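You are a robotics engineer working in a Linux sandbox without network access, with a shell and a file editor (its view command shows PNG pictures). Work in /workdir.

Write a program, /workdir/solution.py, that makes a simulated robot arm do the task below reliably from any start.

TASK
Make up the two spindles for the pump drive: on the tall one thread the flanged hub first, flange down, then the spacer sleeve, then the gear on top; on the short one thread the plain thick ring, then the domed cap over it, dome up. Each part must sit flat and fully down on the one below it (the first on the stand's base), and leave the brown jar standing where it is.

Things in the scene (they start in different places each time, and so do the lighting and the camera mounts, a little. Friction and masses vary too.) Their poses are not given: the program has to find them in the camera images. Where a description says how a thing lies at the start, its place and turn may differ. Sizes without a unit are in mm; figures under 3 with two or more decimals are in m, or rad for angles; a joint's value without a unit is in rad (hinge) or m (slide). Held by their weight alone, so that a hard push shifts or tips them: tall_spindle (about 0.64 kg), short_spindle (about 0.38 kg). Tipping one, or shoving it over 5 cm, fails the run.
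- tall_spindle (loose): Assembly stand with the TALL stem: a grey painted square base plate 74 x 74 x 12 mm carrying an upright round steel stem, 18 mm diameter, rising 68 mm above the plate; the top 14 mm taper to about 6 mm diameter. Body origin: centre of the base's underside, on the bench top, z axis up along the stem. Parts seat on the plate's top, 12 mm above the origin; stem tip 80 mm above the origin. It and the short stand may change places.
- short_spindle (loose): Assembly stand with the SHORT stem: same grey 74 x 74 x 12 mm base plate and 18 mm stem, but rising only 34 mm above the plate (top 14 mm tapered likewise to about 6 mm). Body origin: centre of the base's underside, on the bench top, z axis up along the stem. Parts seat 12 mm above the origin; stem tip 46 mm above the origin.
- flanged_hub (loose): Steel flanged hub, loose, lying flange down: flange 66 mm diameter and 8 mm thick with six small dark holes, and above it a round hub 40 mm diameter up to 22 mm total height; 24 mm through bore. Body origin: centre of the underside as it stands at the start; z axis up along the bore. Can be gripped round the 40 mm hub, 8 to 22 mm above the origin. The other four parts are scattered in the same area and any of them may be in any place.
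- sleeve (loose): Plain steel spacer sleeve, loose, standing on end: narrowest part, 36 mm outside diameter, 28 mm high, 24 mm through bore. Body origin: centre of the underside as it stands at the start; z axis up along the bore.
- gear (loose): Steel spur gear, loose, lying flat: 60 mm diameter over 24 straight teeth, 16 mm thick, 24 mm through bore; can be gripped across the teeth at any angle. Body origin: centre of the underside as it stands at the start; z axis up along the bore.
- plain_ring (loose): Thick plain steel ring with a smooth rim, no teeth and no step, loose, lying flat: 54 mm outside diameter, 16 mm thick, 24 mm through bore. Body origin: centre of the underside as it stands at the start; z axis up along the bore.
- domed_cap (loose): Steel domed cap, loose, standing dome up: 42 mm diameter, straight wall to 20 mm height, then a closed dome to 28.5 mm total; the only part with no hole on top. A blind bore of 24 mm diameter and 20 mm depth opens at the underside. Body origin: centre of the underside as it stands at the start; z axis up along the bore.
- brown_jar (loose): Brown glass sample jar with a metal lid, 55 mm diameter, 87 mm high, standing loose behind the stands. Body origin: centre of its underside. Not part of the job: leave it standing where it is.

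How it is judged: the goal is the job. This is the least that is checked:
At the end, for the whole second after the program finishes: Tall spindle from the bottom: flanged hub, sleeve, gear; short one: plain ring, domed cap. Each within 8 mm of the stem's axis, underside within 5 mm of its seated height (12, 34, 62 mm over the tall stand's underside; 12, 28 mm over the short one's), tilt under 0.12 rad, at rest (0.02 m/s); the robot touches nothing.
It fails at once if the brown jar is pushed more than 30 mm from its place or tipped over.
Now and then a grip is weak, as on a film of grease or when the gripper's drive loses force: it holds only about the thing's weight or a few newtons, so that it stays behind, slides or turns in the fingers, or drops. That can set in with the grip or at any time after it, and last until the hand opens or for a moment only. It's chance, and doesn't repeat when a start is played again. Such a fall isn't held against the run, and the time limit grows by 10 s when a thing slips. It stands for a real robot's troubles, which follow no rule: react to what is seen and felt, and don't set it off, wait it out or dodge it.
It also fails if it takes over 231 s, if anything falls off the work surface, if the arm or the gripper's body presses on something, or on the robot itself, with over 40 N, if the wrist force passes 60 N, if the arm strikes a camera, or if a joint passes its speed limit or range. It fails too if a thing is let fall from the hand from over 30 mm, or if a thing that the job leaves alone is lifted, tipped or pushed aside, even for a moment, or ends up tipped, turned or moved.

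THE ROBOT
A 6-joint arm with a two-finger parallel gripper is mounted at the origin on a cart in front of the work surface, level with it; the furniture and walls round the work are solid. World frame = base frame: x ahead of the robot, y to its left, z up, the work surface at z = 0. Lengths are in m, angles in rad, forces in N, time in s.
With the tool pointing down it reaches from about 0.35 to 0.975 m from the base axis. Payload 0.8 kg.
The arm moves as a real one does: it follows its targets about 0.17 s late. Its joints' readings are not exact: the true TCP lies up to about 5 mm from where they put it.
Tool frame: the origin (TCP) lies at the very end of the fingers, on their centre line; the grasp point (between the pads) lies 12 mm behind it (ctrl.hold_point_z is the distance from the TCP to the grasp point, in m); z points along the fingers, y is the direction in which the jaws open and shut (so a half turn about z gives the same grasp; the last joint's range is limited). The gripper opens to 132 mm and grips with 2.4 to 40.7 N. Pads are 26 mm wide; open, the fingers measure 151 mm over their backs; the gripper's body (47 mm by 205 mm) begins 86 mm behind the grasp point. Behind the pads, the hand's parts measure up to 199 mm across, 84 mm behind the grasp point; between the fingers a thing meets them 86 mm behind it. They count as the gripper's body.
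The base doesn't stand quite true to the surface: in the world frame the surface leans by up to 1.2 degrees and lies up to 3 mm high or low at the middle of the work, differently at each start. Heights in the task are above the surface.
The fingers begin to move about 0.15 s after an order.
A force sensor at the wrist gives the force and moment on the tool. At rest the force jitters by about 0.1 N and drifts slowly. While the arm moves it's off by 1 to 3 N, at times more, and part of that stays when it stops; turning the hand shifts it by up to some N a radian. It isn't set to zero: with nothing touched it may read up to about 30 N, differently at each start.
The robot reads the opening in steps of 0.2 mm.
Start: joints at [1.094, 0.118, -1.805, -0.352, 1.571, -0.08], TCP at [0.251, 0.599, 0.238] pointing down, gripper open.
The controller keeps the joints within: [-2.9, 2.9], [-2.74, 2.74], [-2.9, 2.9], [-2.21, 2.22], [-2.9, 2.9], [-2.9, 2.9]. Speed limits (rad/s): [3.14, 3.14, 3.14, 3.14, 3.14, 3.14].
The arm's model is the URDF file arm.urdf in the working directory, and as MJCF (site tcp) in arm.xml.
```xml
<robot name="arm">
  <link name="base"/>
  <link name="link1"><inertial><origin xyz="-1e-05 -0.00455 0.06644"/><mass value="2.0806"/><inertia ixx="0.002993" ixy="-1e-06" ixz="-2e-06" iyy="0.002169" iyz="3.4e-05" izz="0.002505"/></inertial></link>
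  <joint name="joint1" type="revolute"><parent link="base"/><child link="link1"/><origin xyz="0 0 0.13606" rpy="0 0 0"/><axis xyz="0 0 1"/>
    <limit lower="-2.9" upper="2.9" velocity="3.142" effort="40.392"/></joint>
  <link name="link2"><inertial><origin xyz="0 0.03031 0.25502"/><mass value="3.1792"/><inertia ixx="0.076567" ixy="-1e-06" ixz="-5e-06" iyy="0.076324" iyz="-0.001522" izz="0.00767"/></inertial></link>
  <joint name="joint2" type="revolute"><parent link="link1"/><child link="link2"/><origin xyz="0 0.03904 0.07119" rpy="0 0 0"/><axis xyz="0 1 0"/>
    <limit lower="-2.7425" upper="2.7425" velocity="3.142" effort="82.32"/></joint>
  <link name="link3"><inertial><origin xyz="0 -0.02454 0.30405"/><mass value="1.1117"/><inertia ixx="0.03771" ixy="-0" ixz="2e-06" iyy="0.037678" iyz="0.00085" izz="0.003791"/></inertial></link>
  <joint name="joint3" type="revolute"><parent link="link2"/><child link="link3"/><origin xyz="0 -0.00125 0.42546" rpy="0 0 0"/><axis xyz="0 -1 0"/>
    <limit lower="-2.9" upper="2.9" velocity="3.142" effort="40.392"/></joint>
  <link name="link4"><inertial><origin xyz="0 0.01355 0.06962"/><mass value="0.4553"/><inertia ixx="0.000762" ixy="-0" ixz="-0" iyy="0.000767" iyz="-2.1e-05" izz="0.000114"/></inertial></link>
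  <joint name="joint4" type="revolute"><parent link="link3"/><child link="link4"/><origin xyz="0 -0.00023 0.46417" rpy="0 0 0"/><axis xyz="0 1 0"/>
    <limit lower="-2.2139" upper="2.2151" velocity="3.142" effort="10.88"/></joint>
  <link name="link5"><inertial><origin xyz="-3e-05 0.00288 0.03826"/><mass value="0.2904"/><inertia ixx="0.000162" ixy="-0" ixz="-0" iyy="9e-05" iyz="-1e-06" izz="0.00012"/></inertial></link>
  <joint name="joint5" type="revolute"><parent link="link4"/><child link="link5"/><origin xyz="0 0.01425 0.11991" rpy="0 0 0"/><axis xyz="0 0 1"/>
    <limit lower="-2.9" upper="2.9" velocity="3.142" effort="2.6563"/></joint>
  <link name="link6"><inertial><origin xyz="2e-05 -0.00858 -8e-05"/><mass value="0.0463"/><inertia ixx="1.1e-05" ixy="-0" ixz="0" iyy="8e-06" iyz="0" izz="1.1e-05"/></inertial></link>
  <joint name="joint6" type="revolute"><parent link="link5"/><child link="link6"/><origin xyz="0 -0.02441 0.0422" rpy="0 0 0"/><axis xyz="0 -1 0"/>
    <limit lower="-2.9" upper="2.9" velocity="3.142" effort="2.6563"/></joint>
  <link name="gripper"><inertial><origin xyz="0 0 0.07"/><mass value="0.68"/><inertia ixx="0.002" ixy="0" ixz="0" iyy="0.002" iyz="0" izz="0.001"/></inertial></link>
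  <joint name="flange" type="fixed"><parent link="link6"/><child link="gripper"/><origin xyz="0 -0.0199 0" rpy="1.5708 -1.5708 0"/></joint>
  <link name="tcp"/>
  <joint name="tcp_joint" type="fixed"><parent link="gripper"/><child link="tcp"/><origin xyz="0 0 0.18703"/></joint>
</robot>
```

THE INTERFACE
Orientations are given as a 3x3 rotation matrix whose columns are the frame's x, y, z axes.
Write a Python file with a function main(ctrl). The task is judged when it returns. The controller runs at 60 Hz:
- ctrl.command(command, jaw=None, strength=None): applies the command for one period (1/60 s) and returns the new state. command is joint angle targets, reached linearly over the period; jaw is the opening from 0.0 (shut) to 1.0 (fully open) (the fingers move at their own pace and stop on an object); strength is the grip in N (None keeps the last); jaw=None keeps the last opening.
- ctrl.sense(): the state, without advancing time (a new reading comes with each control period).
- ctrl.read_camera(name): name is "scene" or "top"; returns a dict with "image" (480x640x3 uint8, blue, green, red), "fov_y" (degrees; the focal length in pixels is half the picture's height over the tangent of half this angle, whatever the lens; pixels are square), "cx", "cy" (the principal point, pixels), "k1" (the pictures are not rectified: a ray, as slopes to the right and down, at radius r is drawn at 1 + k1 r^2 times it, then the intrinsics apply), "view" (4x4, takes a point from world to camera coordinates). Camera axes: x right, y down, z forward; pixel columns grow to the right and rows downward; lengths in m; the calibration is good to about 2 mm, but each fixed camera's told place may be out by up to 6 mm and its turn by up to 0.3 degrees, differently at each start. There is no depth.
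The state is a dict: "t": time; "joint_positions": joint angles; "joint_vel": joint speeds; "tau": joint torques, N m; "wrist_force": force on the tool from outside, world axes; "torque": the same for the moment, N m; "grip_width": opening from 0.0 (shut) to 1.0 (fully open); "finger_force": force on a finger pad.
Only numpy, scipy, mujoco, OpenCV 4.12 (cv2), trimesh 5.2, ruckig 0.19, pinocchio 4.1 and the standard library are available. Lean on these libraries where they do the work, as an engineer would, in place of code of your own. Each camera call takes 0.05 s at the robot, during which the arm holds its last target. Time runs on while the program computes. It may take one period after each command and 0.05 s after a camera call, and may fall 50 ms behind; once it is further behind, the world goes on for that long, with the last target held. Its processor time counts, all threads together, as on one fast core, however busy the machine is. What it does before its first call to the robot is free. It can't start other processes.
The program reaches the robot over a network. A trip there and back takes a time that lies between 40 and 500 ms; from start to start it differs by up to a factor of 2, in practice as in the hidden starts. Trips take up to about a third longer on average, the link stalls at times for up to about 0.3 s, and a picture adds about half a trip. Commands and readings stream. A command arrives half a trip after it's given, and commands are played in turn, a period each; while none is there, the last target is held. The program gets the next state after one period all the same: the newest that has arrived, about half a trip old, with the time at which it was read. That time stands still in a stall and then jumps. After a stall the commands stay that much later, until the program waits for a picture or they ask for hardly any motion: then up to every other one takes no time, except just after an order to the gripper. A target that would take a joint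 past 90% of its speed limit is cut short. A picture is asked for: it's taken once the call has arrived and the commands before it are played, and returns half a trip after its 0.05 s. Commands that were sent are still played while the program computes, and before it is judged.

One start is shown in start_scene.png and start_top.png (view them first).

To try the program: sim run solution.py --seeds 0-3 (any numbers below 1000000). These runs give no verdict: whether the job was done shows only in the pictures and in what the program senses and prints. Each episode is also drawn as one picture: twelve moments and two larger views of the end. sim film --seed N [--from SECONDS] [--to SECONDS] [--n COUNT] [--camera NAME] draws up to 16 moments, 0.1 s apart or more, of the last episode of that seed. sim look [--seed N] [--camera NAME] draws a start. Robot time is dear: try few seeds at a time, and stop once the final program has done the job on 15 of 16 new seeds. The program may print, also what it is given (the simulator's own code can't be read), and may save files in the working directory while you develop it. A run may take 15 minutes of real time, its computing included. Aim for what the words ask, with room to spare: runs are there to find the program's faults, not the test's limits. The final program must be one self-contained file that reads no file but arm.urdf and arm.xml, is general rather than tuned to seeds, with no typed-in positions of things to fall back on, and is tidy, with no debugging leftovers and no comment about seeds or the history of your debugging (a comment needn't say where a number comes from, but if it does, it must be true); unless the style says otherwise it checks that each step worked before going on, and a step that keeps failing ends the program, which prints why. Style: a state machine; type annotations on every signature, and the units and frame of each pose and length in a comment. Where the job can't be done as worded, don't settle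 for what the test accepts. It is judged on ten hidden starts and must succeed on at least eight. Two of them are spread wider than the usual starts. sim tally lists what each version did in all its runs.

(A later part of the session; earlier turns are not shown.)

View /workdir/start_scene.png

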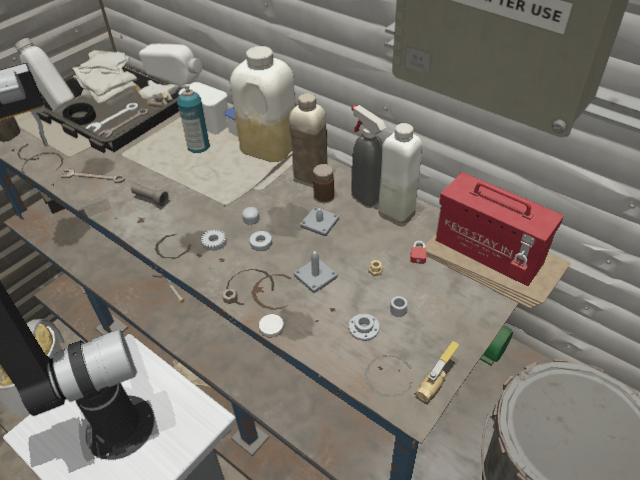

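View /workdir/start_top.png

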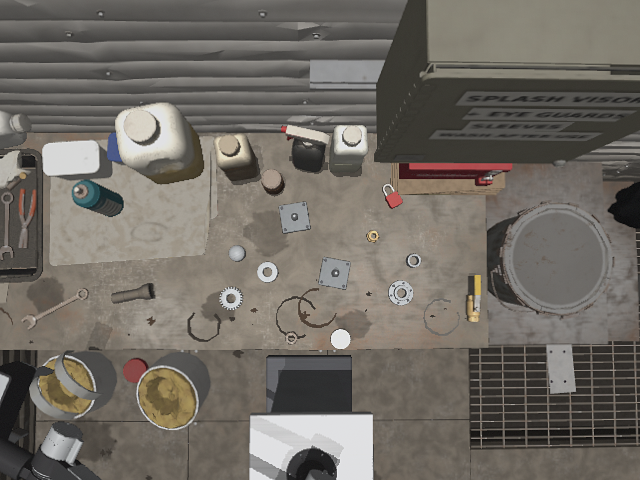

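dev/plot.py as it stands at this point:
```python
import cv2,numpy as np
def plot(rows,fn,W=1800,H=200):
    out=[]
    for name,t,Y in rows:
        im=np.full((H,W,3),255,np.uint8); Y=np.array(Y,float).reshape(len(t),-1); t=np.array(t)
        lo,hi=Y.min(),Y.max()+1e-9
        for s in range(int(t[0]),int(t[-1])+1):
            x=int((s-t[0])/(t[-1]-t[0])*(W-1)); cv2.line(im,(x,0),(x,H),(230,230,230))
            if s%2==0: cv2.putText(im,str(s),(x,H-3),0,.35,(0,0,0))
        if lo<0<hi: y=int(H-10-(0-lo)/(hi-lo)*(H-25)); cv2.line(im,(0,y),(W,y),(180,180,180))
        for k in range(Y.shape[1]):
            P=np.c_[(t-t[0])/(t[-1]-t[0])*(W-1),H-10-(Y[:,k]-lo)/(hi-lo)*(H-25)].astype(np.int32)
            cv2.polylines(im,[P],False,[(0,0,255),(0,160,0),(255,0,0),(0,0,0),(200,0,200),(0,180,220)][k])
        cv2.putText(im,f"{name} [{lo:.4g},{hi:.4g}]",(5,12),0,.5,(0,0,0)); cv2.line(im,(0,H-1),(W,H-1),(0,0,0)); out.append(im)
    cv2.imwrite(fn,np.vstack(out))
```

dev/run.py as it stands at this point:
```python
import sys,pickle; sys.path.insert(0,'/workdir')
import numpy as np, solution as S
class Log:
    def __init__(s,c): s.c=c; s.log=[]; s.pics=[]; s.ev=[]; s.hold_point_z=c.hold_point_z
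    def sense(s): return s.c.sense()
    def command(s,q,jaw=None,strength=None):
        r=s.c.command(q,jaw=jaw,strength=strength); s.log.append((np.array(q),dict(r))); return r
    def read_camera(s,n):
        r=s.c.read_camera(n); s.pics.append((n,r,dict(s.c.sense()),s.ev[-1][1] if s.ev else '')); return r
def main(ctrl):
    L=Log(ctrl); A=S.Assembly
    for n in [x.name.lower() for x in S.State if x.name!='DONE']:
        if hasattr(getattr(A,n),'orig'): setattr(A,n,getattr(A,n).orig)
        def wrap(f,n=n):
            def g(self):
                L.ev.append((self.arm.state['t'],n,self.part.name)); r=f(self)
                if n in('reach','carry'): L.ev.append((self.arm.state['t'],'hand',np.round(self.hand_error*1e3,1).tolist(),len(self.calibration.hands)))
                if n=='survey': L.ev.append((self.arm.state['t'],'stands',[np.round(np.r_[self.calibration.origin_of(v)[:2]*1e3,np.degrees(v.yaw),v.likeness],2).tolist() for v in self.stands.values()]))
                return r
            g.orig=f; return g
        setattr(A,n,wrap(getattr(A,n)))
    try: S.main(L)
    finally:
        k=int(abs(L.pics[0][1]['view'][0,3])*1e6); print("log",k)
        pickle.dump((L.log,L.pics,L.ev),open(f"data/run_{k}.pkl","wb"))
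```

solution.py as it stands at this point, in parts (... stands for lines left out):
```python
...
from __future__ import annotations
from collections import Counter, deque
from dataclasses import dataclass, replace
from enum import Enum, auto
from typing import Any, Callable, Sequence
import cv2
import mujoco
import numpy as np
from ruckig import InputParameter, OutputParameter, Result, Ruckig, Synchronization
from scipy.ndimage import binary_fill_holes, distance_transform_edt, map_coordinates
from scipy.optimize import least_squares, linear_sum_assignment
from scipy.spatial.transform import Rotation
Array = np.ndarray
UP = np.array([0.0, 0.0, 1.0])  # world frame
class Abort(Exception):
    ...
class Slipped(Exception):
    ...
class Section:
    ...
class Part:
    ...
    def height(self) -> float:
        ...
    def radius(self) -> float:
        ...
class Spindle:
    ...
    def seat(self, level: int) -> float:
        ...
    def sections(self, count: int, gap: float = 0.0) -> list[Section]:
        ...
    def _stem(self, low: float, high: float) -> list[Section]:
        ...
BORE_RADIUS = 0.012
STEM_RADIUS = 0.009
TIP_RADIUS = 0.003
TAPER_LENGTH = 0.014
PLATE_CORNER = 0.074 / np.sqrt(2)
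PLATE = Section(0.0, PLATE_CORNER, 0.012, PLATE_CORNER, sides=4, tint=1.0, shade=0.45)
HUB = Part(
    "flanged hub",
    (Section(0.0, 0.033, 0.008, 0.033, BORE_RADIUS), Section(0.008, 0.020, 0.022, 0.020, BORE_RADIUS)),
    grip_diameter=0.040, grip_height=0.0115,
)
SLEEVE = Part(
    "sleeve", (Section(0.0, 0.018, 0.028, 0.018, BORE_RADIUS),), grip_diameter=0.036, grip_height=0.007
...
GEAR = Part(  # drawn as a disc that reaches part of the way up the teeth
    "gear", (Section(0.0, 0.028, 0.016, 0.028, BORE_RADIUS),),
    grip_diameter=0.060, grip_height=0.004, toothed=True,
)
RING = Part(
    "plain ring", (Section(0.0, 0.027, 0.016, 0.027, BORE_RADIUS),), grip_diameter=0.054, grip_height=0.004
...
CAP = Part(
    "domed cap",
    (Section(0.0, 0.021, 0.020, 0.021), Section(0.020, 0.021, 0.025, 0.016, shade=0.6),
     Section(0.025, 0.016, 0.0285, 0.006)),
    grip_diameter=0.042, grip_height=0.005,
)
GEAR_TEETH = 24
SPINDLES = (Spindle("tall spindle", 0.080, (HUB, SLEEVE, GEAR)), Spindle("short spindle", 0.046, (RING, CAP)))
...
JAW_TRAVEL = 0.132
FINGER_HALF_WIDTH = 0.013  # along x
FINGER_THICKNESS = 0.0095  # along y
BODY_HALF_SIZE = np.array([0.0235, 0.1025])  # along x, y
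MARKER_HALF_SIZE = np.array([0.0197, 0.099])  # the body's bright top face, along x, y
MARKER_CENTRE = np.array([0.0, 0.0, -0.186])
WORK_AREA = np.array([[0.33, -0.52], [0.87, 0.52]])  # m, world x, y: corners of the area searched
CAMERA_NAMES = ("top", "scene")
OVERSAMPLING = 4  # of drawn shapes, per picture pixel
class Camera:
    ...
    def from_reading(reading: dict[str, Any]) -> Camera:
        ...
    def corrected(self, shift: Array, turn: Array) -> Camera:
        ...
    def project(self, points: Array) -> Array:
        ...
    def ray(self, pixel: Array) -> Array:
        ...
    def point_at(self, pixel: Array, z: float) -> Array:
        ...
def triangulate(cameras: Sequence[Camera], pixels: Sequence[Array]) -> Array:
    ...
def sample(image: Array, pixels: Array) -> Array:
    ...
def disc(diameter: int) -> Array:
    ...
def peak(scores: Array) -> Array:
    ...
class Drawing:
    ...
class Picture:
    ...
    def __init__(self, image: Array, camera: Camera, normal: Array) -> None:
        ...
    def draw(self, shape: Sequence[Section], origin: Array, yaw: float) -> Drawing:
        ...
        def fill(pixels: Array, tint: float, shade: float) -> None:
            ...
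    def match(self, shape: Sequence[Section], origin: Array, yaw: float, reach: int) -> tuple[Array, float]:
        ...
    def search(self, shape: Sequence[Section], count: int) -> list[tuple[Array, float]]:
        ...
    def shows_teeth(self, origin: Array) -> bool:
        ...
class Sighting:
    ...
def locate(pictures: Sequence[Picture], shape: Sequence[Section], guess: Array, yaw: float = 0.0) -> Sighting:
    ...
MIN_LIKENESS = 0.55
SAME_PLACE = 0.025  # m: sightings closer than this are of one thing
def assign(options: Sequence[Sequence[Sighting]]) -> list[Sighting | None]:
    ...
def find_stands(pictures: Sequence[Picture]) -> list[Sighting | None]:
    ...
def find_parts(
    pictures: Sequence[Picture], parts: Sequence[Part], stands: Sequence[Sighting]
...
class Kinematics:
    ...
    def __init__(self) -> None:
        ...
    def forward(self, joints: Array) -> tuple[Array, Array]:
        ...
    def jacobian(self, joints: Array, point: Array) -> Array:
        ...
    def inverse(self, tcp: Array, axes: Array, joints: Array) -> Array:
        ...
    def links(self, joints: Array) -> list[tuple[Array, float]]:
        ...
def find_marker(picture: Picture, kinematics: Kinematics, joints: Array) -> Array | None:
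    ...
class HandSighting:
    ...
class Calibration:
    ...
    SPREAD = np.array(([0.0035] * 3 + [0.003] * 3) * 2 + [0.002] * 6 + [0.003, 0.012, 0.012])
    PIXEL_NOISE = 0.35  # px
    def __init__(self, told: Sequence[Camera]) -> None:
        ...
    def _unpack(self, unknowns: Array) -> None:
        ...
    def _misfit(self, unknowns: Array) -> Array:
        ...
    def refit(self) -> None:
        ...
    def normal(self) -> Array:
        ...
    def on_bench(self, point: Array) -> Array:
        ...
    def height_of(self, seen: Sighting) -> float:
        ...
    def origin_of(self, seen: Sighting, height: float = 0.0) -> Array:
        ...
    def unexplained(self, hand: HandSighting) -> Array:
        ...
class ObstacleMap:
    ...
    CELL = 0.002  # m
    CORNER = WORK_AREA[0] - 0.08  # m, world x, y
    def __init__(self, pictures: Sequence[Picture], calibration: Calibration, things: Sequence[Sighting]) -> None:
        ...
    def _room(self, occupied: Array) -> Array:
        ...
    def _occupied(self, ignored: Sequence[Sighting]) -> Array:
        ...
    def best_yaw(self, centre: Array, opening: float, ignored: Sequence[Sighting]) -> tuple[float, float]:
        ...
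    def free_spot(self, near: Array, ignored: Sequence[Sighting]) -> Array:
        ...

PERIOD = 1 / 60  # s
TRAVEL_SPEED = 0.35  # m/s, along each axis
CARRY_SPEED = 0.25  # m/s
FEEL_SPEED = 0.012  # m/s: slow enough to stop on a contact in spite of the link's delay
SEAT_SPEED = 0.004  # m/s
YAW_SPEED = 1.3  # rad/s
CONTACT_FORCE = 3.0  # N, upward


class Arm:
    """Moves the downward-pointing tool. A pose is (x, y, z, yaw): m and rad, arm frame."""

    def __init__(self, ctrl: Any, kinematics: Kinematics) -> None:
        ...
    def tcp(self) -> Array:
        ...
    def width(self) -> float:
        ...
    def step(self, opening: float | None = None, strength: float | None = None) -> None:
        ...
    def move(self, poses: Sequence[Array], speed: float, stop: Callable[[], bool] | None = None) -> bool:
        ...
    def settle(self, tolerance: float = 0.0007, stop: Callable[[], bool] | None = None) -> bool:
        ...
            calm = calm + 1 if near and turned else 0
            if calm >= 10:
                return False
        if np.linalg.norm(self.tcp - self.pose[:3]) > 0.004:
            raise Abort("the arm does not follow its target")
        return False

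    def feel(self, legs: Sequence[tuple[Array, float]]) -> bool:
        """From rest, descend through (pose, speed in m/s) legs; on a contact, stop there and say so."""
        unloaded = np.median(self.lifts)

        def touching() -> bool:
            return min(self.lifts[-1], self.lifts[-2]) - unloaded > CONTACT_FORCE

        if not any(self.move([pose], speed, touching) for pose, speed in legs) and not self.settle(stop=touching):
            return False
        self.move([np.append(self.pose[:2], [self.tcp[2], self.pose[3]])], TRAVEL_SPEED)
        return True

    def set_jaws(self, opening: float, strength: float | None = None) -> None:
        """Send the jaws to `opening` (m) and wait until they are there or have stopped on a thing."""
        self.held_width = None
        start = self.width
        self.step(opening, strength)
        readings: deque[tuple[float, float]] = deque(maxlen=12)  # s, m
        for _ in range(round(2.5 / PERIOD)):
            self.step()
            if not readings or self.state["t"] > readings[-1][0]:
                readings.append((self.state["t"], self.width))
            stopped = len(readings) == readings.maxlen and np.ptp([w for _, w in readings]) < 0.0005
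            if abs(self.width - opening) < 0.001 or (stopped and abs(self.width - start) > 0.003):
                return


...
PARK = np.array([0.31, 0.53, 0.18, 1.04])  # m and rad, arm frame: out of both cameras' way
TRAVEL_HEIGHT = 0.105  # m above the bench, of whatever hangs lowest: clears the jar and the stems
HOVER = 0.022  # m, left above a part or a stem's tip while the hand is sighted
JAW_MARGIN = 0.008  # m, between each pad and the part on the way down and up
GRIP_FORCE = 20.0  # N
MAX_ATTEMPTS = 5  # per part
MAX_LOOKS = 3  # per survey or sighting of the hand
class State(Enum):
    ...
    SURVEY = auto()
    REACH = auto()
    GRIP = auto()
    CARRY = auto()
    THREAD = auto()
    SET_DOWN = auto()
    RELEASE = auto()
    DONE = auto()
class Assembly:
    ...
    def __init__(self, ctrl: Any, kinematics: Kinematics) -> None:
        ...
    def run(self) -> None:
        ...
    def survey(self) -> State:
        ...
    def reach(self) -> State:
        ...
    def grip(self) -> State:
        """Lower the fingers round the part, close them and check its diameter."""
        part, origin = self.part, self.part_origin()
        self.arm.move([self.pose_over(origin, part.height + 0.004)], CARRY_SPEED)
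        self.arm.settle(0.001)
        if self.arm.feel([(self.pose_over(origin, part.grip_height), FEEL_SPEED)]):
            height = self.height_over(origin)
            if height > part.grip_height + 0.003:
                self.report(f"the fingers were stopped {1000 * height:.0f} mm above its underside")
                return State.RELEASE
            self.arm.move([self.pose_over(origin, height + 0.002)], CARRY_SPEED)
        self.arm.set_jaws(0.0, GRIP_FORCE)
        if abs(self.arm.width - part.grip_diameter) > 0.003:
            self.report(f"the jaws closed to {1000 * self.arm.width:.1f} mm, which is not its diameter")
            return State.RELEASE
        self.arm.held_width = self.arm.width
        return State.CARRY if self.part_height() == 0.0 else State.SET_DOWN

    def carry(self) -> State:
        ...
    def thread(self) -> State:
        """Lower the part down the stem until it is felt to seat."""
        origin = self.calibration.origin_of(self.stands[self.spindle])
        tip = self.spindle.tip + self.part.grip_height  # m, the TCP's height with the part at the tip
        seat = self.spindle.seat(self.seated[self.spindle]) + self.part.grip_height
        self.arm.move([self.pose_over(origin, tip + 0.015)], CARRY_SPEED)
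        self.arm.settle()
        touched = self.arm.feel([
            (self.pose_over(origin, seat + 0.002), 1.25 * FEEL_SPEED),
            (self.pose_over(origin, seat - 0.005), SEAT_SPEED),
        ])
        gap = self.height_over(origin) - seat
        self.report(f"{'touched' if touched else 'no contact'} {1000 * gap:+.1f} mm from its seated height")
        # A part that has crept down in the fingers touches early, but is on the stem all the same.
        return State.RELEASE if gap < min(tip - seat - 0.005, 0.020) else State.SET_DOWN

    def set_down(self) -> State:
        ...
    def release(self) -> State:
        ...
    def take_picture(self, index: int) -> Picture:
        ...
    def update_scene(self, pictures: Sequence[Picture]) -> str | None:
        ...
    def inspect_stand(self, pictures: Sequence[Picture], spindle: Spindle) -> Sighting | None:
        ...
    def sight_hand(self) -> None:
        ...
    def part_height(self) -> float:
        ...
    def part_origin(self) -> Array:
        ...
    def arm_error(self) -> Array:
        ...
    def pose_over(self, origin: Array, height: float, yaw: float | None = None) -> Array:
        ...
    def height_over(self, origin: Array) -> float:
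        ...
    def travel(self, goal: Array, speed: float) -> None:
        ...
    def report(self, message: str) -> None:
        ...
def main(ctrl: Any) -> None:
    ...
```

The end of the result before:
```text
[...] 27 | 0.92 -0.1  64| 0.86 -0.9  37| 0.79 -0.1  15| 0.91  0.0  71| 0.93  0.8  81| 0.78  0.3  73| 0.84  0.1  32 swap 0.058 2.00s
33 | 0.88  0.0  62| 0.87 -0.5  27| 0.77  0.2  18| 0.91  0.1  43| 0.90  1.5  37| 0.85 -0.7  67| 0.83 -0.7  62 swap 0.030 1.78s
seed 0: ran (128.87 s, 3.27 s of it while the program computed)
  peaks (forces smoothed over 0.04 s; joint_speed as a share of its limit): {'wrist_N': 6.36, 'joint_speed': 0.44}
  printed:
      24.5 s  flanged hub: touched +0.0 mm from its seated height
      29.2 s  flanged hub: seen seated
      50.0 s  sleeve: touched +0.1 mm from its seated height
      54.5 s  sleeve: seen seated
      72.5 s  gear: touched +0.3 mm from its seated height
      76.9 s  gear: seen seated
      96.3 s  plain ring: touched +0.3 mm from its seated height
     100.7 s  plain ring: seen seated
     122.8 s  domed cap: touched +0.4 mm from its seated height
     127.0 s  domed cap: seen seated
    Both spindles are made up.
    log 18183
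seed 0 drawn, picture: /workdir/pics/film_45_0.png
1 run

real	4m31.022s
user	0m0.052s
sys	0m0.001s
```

```bash
cd /workdir; cat > dev/show.py <<'E'
import sys,pickle; sys.path.insert(0,'.'); sys.path.insert(0,'dev')
from solution import *; from plot import plot
log,pics,ev=pickle.load(open(f"data/run_{sys.argv[1]}.pkl","rb")); K=Kinematics()
a,b=map(float,sys.argv[2:4]) if len(sys.argv)>2 else (0,1e9)
for e in ev:
    if a<=e[0]<=b: print(round(e[0],1),*e[1:])
log=[l for l in log if a<=l[1]['t']<=b]
g=lambda k:np.array([l[1][k] for l in log]); t=g('t')
P=np.array([K.forward(q)[0] for q in g('joint_positions')]); C=np.array([K.forward(l[0])[0] for l in log])
F=g('wrist_force')
plot([('z',t,np.c_[C[:,2],P[:,2]]),('xy',t,P[:,:2]),('err mm',t,np.clip((P-C)*1e3,-5,5)),('F',t,F-np.median(F,0)),('T',t,g('torque')-np.median(g('torque'),0)),('w',t,g('grip_width')*132),('ff',t,g('finger_force'))],'pics/p.png')
E
python dev/show.py 18183
```

View /workdir/pics/p.png

View /workdir/pics/film_45_0.png

```text
0.0 survey flanged hub
1.7 stands [[631.13, -34.79, 81.96, 0.85], [713.13, 66.45, 10.16, 0.88]]
1.7 reach flanged hub
8.2 hand [-0.1, 0.4, -0.0] 2
8.2 grip flanged hub
11.9 carry flanged hub
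15.8 hand [0.3, 0.2, 0.0] 4
15.8 thread flanged hub
24.5 release flanged hub
25.1 survey flanged hub
29.2 stands [[628.86, -35.8, 81.96, 0.84], [710.47, 65.42, 10.36, 0.87]]
29.2 reach sleeve
33.8 hand [-0.1, 0.2, -0.0] 6
33.8 grip sleeve
38.8 carry sleeve
42.6 hand [0.2, 0.2, -0.0] 8
42.6 thread sleeve
50.0 release sleeve
50.6 survey sleeve
54.5 stands [[628.82, -36.14, 81.95, 0.82], [710.33, 64.93, 10.4, 0.86]]
54.5 reach gear
58.9 hand [-0.1, 0.2, 0.0] 10
58.9 grip gear
62.7 carry gear
66.9 hand [0.2, 0.2, -0.0] 12
66.9 thread gear
72.5 release gear
73.1 survey gear
76.9 stands [[629.07, -36.26, 81.99, 0.77], [710.44, 64.83, 10.36, 0.79]]
76.9 reach plain ring
82.0 hand [-0.1, 0.3, 0.0] 14
82.0 grip plain ring
85.9 carry plain ring
90.1 hand [0.1, 0.1, 0.0] 16
90.1 thread plain ring
96.3 release plain ring
97.1 survey plain ring
100.7 stands [[628.98, -36.32, 81.87, 0.77], [710.82, 60.39, 8.85, 0.81]]
100.7 reach domed cap
106.7 hand [-0.2, 0.2, 0.0] 18
106.7 grip domed cap
111.7 carry domed cap
117.0 hand [0.1, 0.0, 0.0] 20
117.0 thread domed cap
122.8 release domed cap
123.4 survey domed cap
127.0 stands [[628.96, -36.25, 82.01, 0.77], [710.81, 60.48, 8.73, 0.77]]
```

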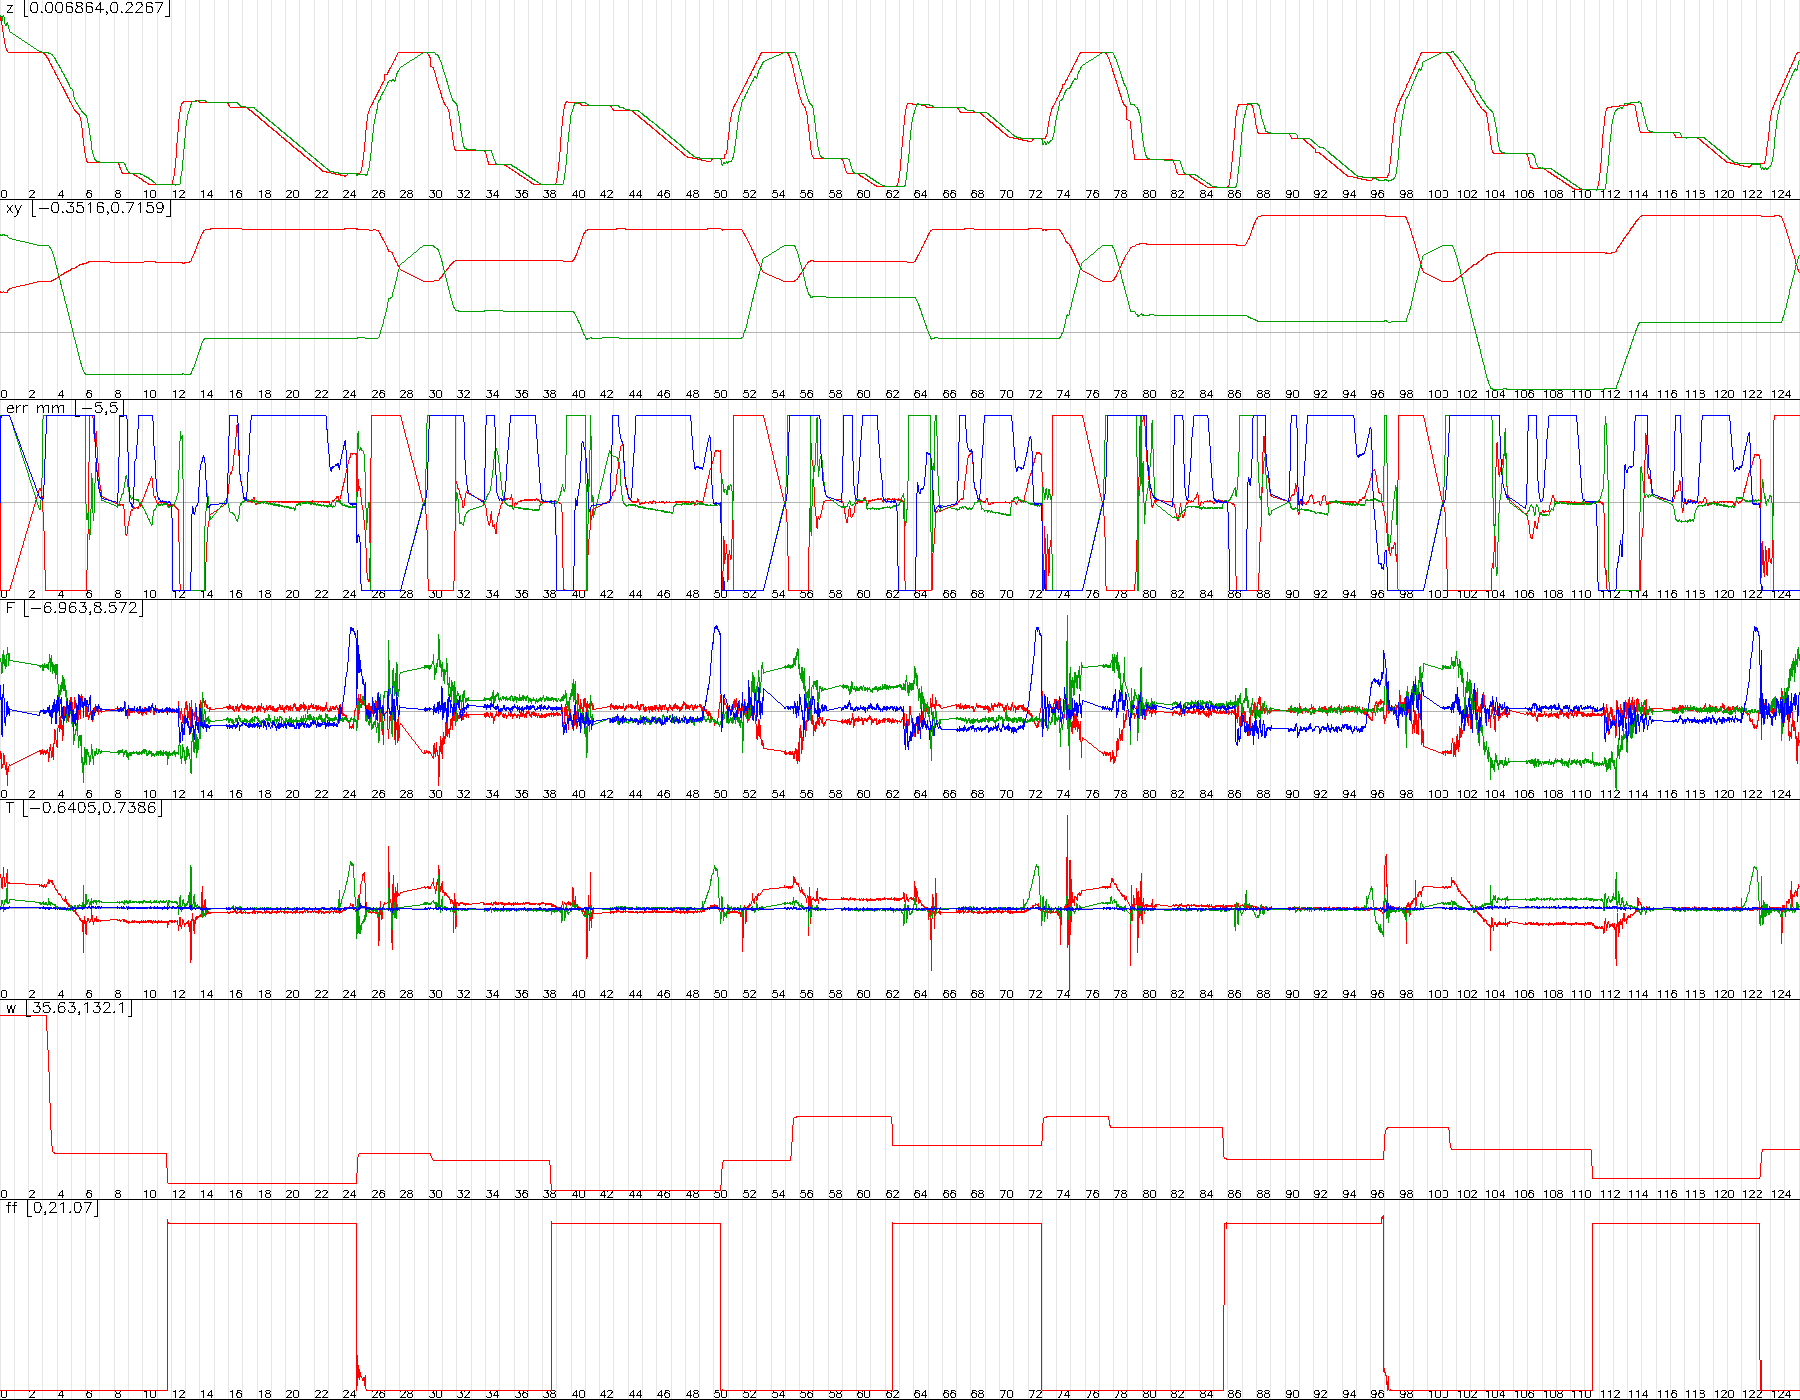

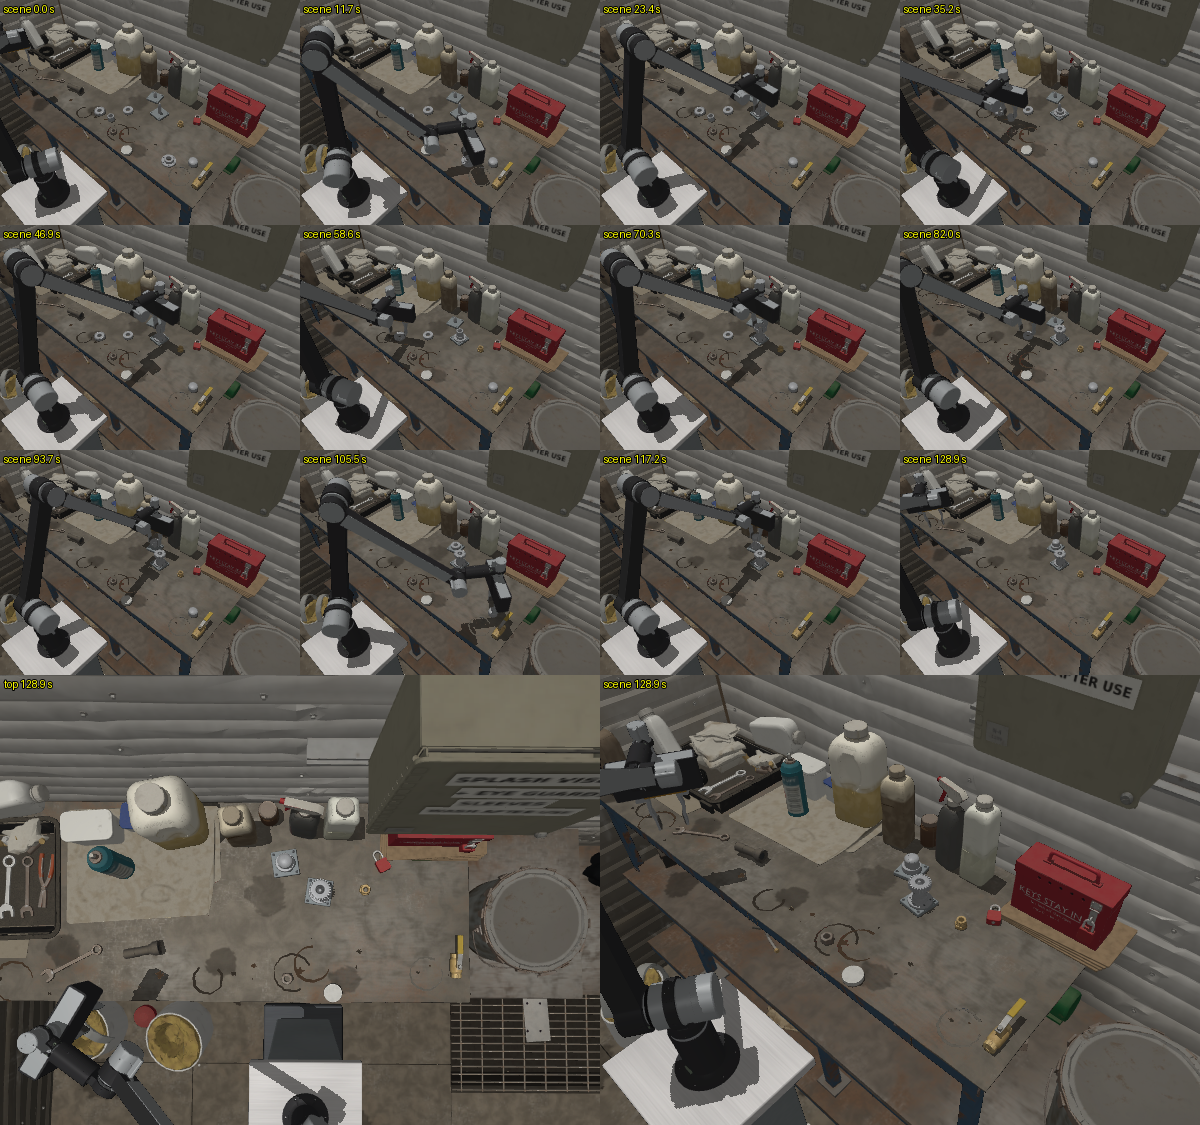

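```bash
cd /workdir; python dev/show.py 18183 94 98.2; cp pics/p.png pics/p1.png;  python dev/show.py 18183 22 26.2
```

View /workdir/pics/p1.png

View /workdir/pics/p.png

```text
96.3 release plain ring
97.1 survey plain ring
24.5 release flanged hub
25.1 survey flanged hub
```

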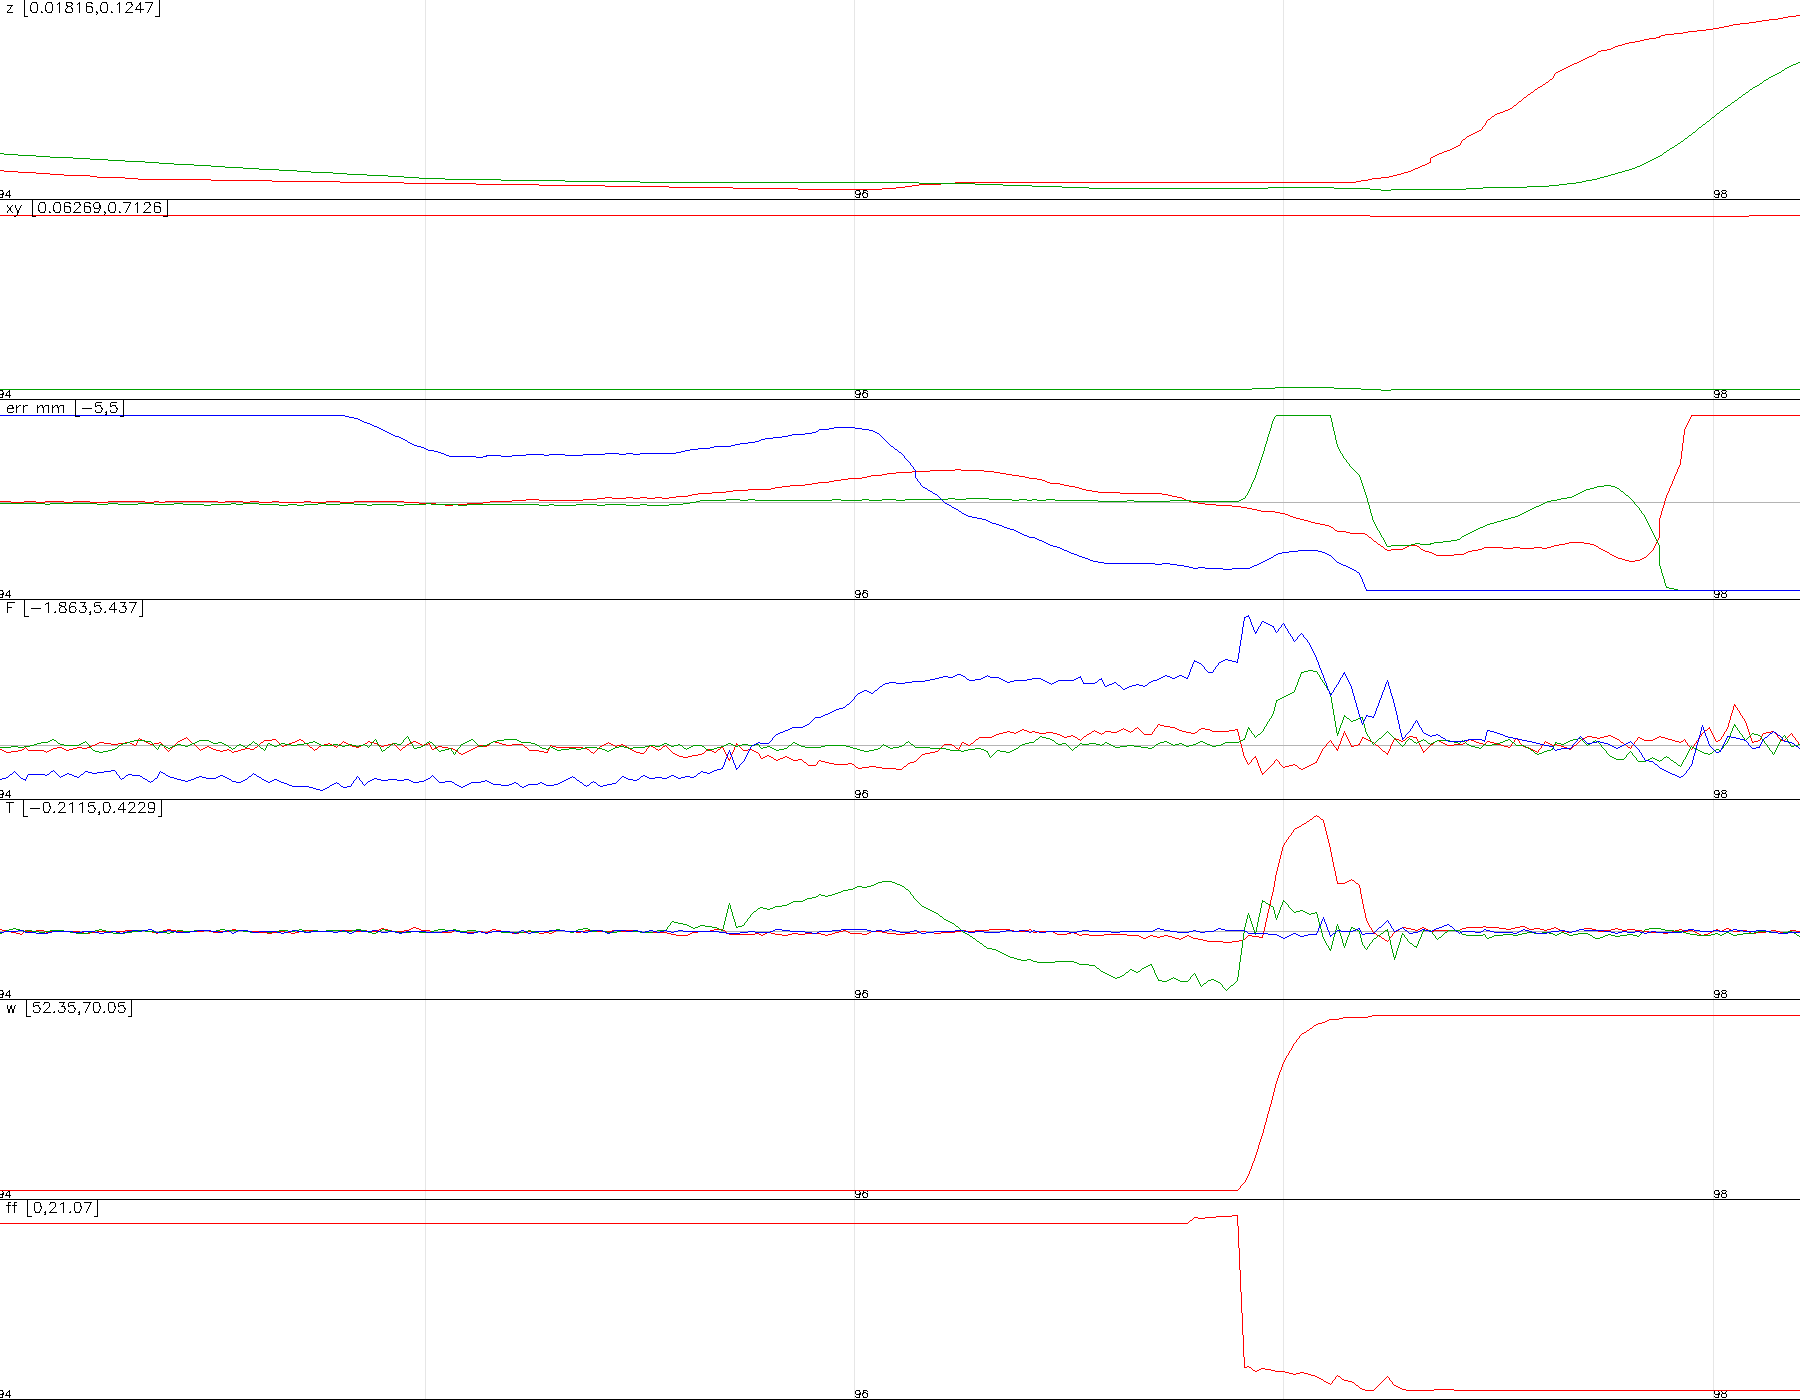

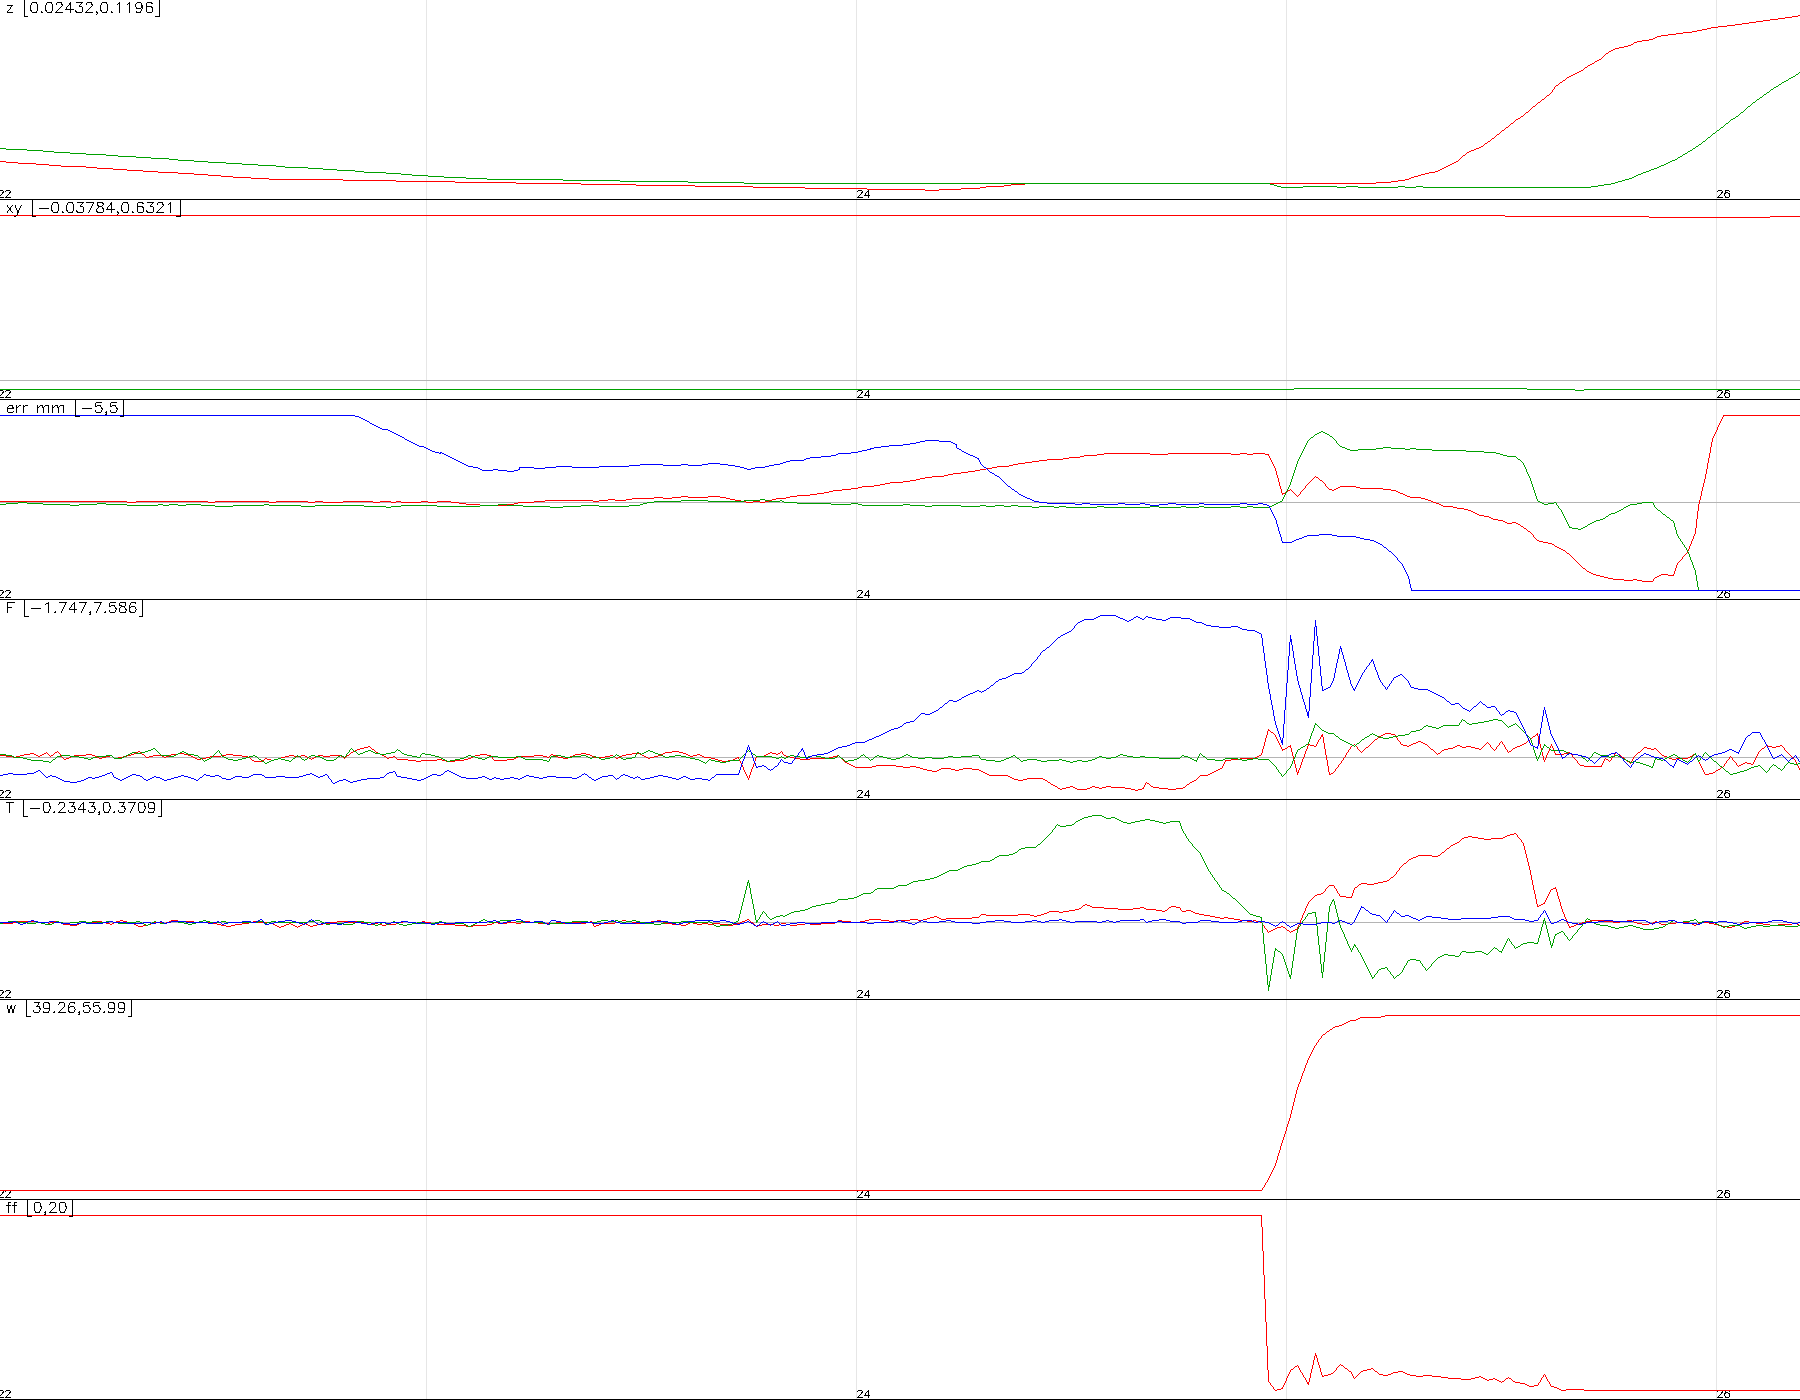

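```bash
cd /workdir; python - <<'E'
s=open('solution.py').read()
old=s[s.index("    def feel("):s.index("    def set_jaws(")]
new='''    def feel(self, legs: Sequence[tuple[Array, float]]) -> bool:
        """From rest, descend through (pose, speed in m/s) legs; True if a contact ended that.

        The servos keep pressing for as long as they are held at a contact, so the tool then
        backs off by BACK_OFF and comes to rest there.
        """
        unloaded = np.median(self.lifts)

        def touching() -> bool:
            return min(list(self.lifts)[-3:]) - unloaded > CONTACT_FORCE

        if not any(self.move([pose], speed, touching) for pose, speed in legs) and not self.settle(stop=touching):
            return False
        self.move([np.append(self.pose[:2], [self.tcp[2] + BACK_OFF, self.pose[3]])], TRAVEL_SPEED)
        self.settle(0.001)
        return True

'''
s=s.replace(old,new)
s=s.replace("CONTACT_FORCE = 3.0  # N, upward","CONTACT_FORCE = 2.0  # N, upward\nBACK_OFF = 0.0015  # m")
s=s.replace("gap = self.height_over(origin) - seat","gap = self.height_over(origin) - seat - touched * BACK_OFF")
s=s.replace('''        if self.arm.feel([(self.pose_over(origin, part.grip_height), FEEL_SPEED)]):
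            height = self.height_over(origin)
            if height > part.grip_height + 0.003:
                self.report(f"the fingers were stopped {1000 * height:.0f} mm above its underside")
                return State.RELEASE
            self.arm.move([self.pose_over(origin, height + 0.002)], CARRY_SPEED)
''','''        self.arm.feel([(self.pose_over(origin, part.grip_height), FEEL_SPEED)])
        short = self.height_over(origin) - part.grip_height
        if short > 0.005:
            self.report(f"the fingers were stopped {1000 * short:.0f} mm short")
            return State.RELEASE
''')
s=s.replace("if abs(self.arm.width - part.grip_diameter) > 0.003:","if not -0.0045 < self.arm.width - part.grip_diameter < 0.002:  # the pads give a little")
open('solution.py','w').write(s)
E
cat > dev/t6.py <<'E'
import sys,pickle; sys.path.insert(0,'.')
from solution import *
np.set_printoptions(precision=3,suppress=True,linewidth=200)
K=Kinematics()
for k in sys.argv[1:]:
    log,pics,ev=pickle.load(open(f"data/run_{k}.pkl","rb"))
    sv=[p for p in pics if p[3]=='survey']; PP=[[Picture(p[1]['image'],Camera.from_reading(p[1]),UP) for p in sv[i:i+2]] for i in range(0,len(sv),2)]
    st=find_stands(PP[0]); print(k)
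    for P in PP:
        print(*[np.array([locate(P,sp.sections(c),s.origin,s.yaw).likeness for c in range(len(sp.parts)+1)]) for sp,s in zip(SPINDLES,st)],end=' gap:')
        for sp,s in zip(SPINDLES,st):
            L=[locate(P,sp.sections(c),s.origin,s.yaw) for c in range(len(sp.parts)+1)]; c=int(np.argmax([l.likeness for l in L]))
            if c: print(np.array([P[1].match(sp.sections(c,g),P[1].camera.point_at(L[c].pixels[1],L[c].origin[2]),L[c].yaw,2)[1] for g in(0,.004,.008,.012,.016)]),end='')
        print()
    w=np.array([l[1]['grip_width']*132 for l in log if l[1]['finger_force']>15]); print(np.unique(np.round(w)))
E
python dev/t6.py 18183; time sim run dev/run.py --seeds 1-4
```

```text
18183
[0.847 0.791 0.747 0.647] [0.875 0.764 0.703] gap:
[0.802 0.845 0.79  0.683] [0.874 0.763 0.703] gap:[0.837 0.745 0.665 0.633 0.643]
[0.734 0.752 0.824 0.7  ] [0.865 0.755 0.694] gap:[0.823 0.783 0.722 0.687 0.67 ]
[0.654 0.658 0.686 0.766] [0.8   0.695 0.645] gap:[0.695 0.661 0.6   0.533 0.482]
[0.654 0.659 0.686 0.772] [0.714 0.818 0.682] gap:[0.705 0.673 0.61  0.53  0.465][0.757 0.688 0.589 0.501 0.452]
[0.654 0.659 0.686 0.773] [0.651 0.643 0.769] gap:[0.704 0.665 0.603 0.527 0.467][0.724 0.689 0.618 0.556 0.505]
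[36. 39. 40. 42. 52. 53. 60.]
seed 1: ran (161.07 s, 4.05 s of it while the program computed)
  peaks (forces smoothed over 0.04 s; joint_speed as a share of its limit): {'wrist_N': 5.91, 'joint_speed': 0.45}
  printed:
      27.0 s  flanged hub: touched -0.5 mm from its seated height
      31.2 s  flanged hub: seen seated
      59.5 s  sleeve: touched -0.4 mm from its seated height
      63.6 s  sleeve: seen seated
      87.6 s  gear: touched -1.3 mm from its seated height
      91.6 s  gear: seen seated
     112.8 s  plain ring: touched +0.4 mm from its seated height
     116.9 s  plain ring: seen seated
     127.7 s  domed cap: slipped from the fingers during CARRY
     155.1 s  domed cap: touched -0.4 mm from its seated height
     159.3 s  domed cap: seen seated
    Both spindles are made up.
    log 13198
seed 2: ran (151.75 s, 4.2 s of it while the program computed)
  peaks (forces smoothed over 0.04 s; joint_speed as a share of its limit): {'wrist_N': 5.98, 'joint_speed': 0.35}
  printed:
      10.6 s  flanged hub: slipped from the fingers during CARRY
      38.2 s  flanged hub: touched +0.9 mm from its seated height
      42.0 s  flanged hub: seen seated
      67.3 s  sleeve: touched +0.5 mm from its seated height
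      71.0 s  sleeve: seen seated
      93.1 s  gear: touched +1.0 mm from its seated height
      96.6 s  gear: seen seated
     120.5 s  plain ring: touched -0.3 mm from its seated height
     124.5 s  plain ring: seen seated
     145.9 s  domed cap: touched +1.0 mm from its seated height
     149.9 s  domed cap: seen seated
    Both spindles are made up.
    log 24849
seed 3: ran (145.84 s, 3.32 s of it while the program computed)
  peaks (forces smoothed over 0.04 s; joint_speed as a share of its limit): {'wrist_N': 6.59, 'joint_speed': 0.45}
  printed:
      28.7 s  flanged hub: touched +0.4 mm from its seated height
      33.0 s  flanged hub: seen seated
      55.0 s  sleeve: touched +0.1 mm from its seated height
      59.3 s  sleeve: seen seated
      82.6 s  gear: touched +0.2 mm from its seated height
      86.9 s  gear: seen seated
     111.9 s  plain ring: touched +0.3 mm from its seated height
     116.8 s  plain ring: seen seated
     139.4 s  domed cap: touched +0.0 mm from its seated height
     144.0 s  domed cap: seen seated
    Both spindles are made up.
    log 13683
seed 4: ran (153.3 s, 3.95 s of it while the program computed)
  peaks (forces smoothed over 0.04 s; joint_speed as a share of its limit): {'wrist_N': 6.43, 'joint_speed': 0.39}
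  printed:
      32.1 s  flanged hub: touched -0.3 mm from its seated height
      36.4 s  flanged hub: seen seated
      63.9 s  sleeve: touched -0.6 mm from its seated height
      68.0 s  sleeve: seen seated
      92.2 s  gear: touched -0.3 mm from its seated height
      96.3 s  gear: seen seated
     119.7 s  plain ring: touched -0.7 mm from its seated height
     124.3 s  plain ring: seen seated
     146.9 s  domed cap: touched -0.2 mm from its seated height
     151.5 s  domed cap: seen seated
    Both spindles are made up.
    log 17907
seed 1 drawn, picture: /workdir/pics/film_49_1.png
seed 2 drawn, picture: /workdir/pics/film_49_2.png
seed 3 drawn, picture: /workdir/pics/film_49_3.png
seed 4 drawn, picture: /workdir/pics/film_49_4.png
4 run

real	4m22.028s
user	0m0.034s
sys	0m0.007s
```

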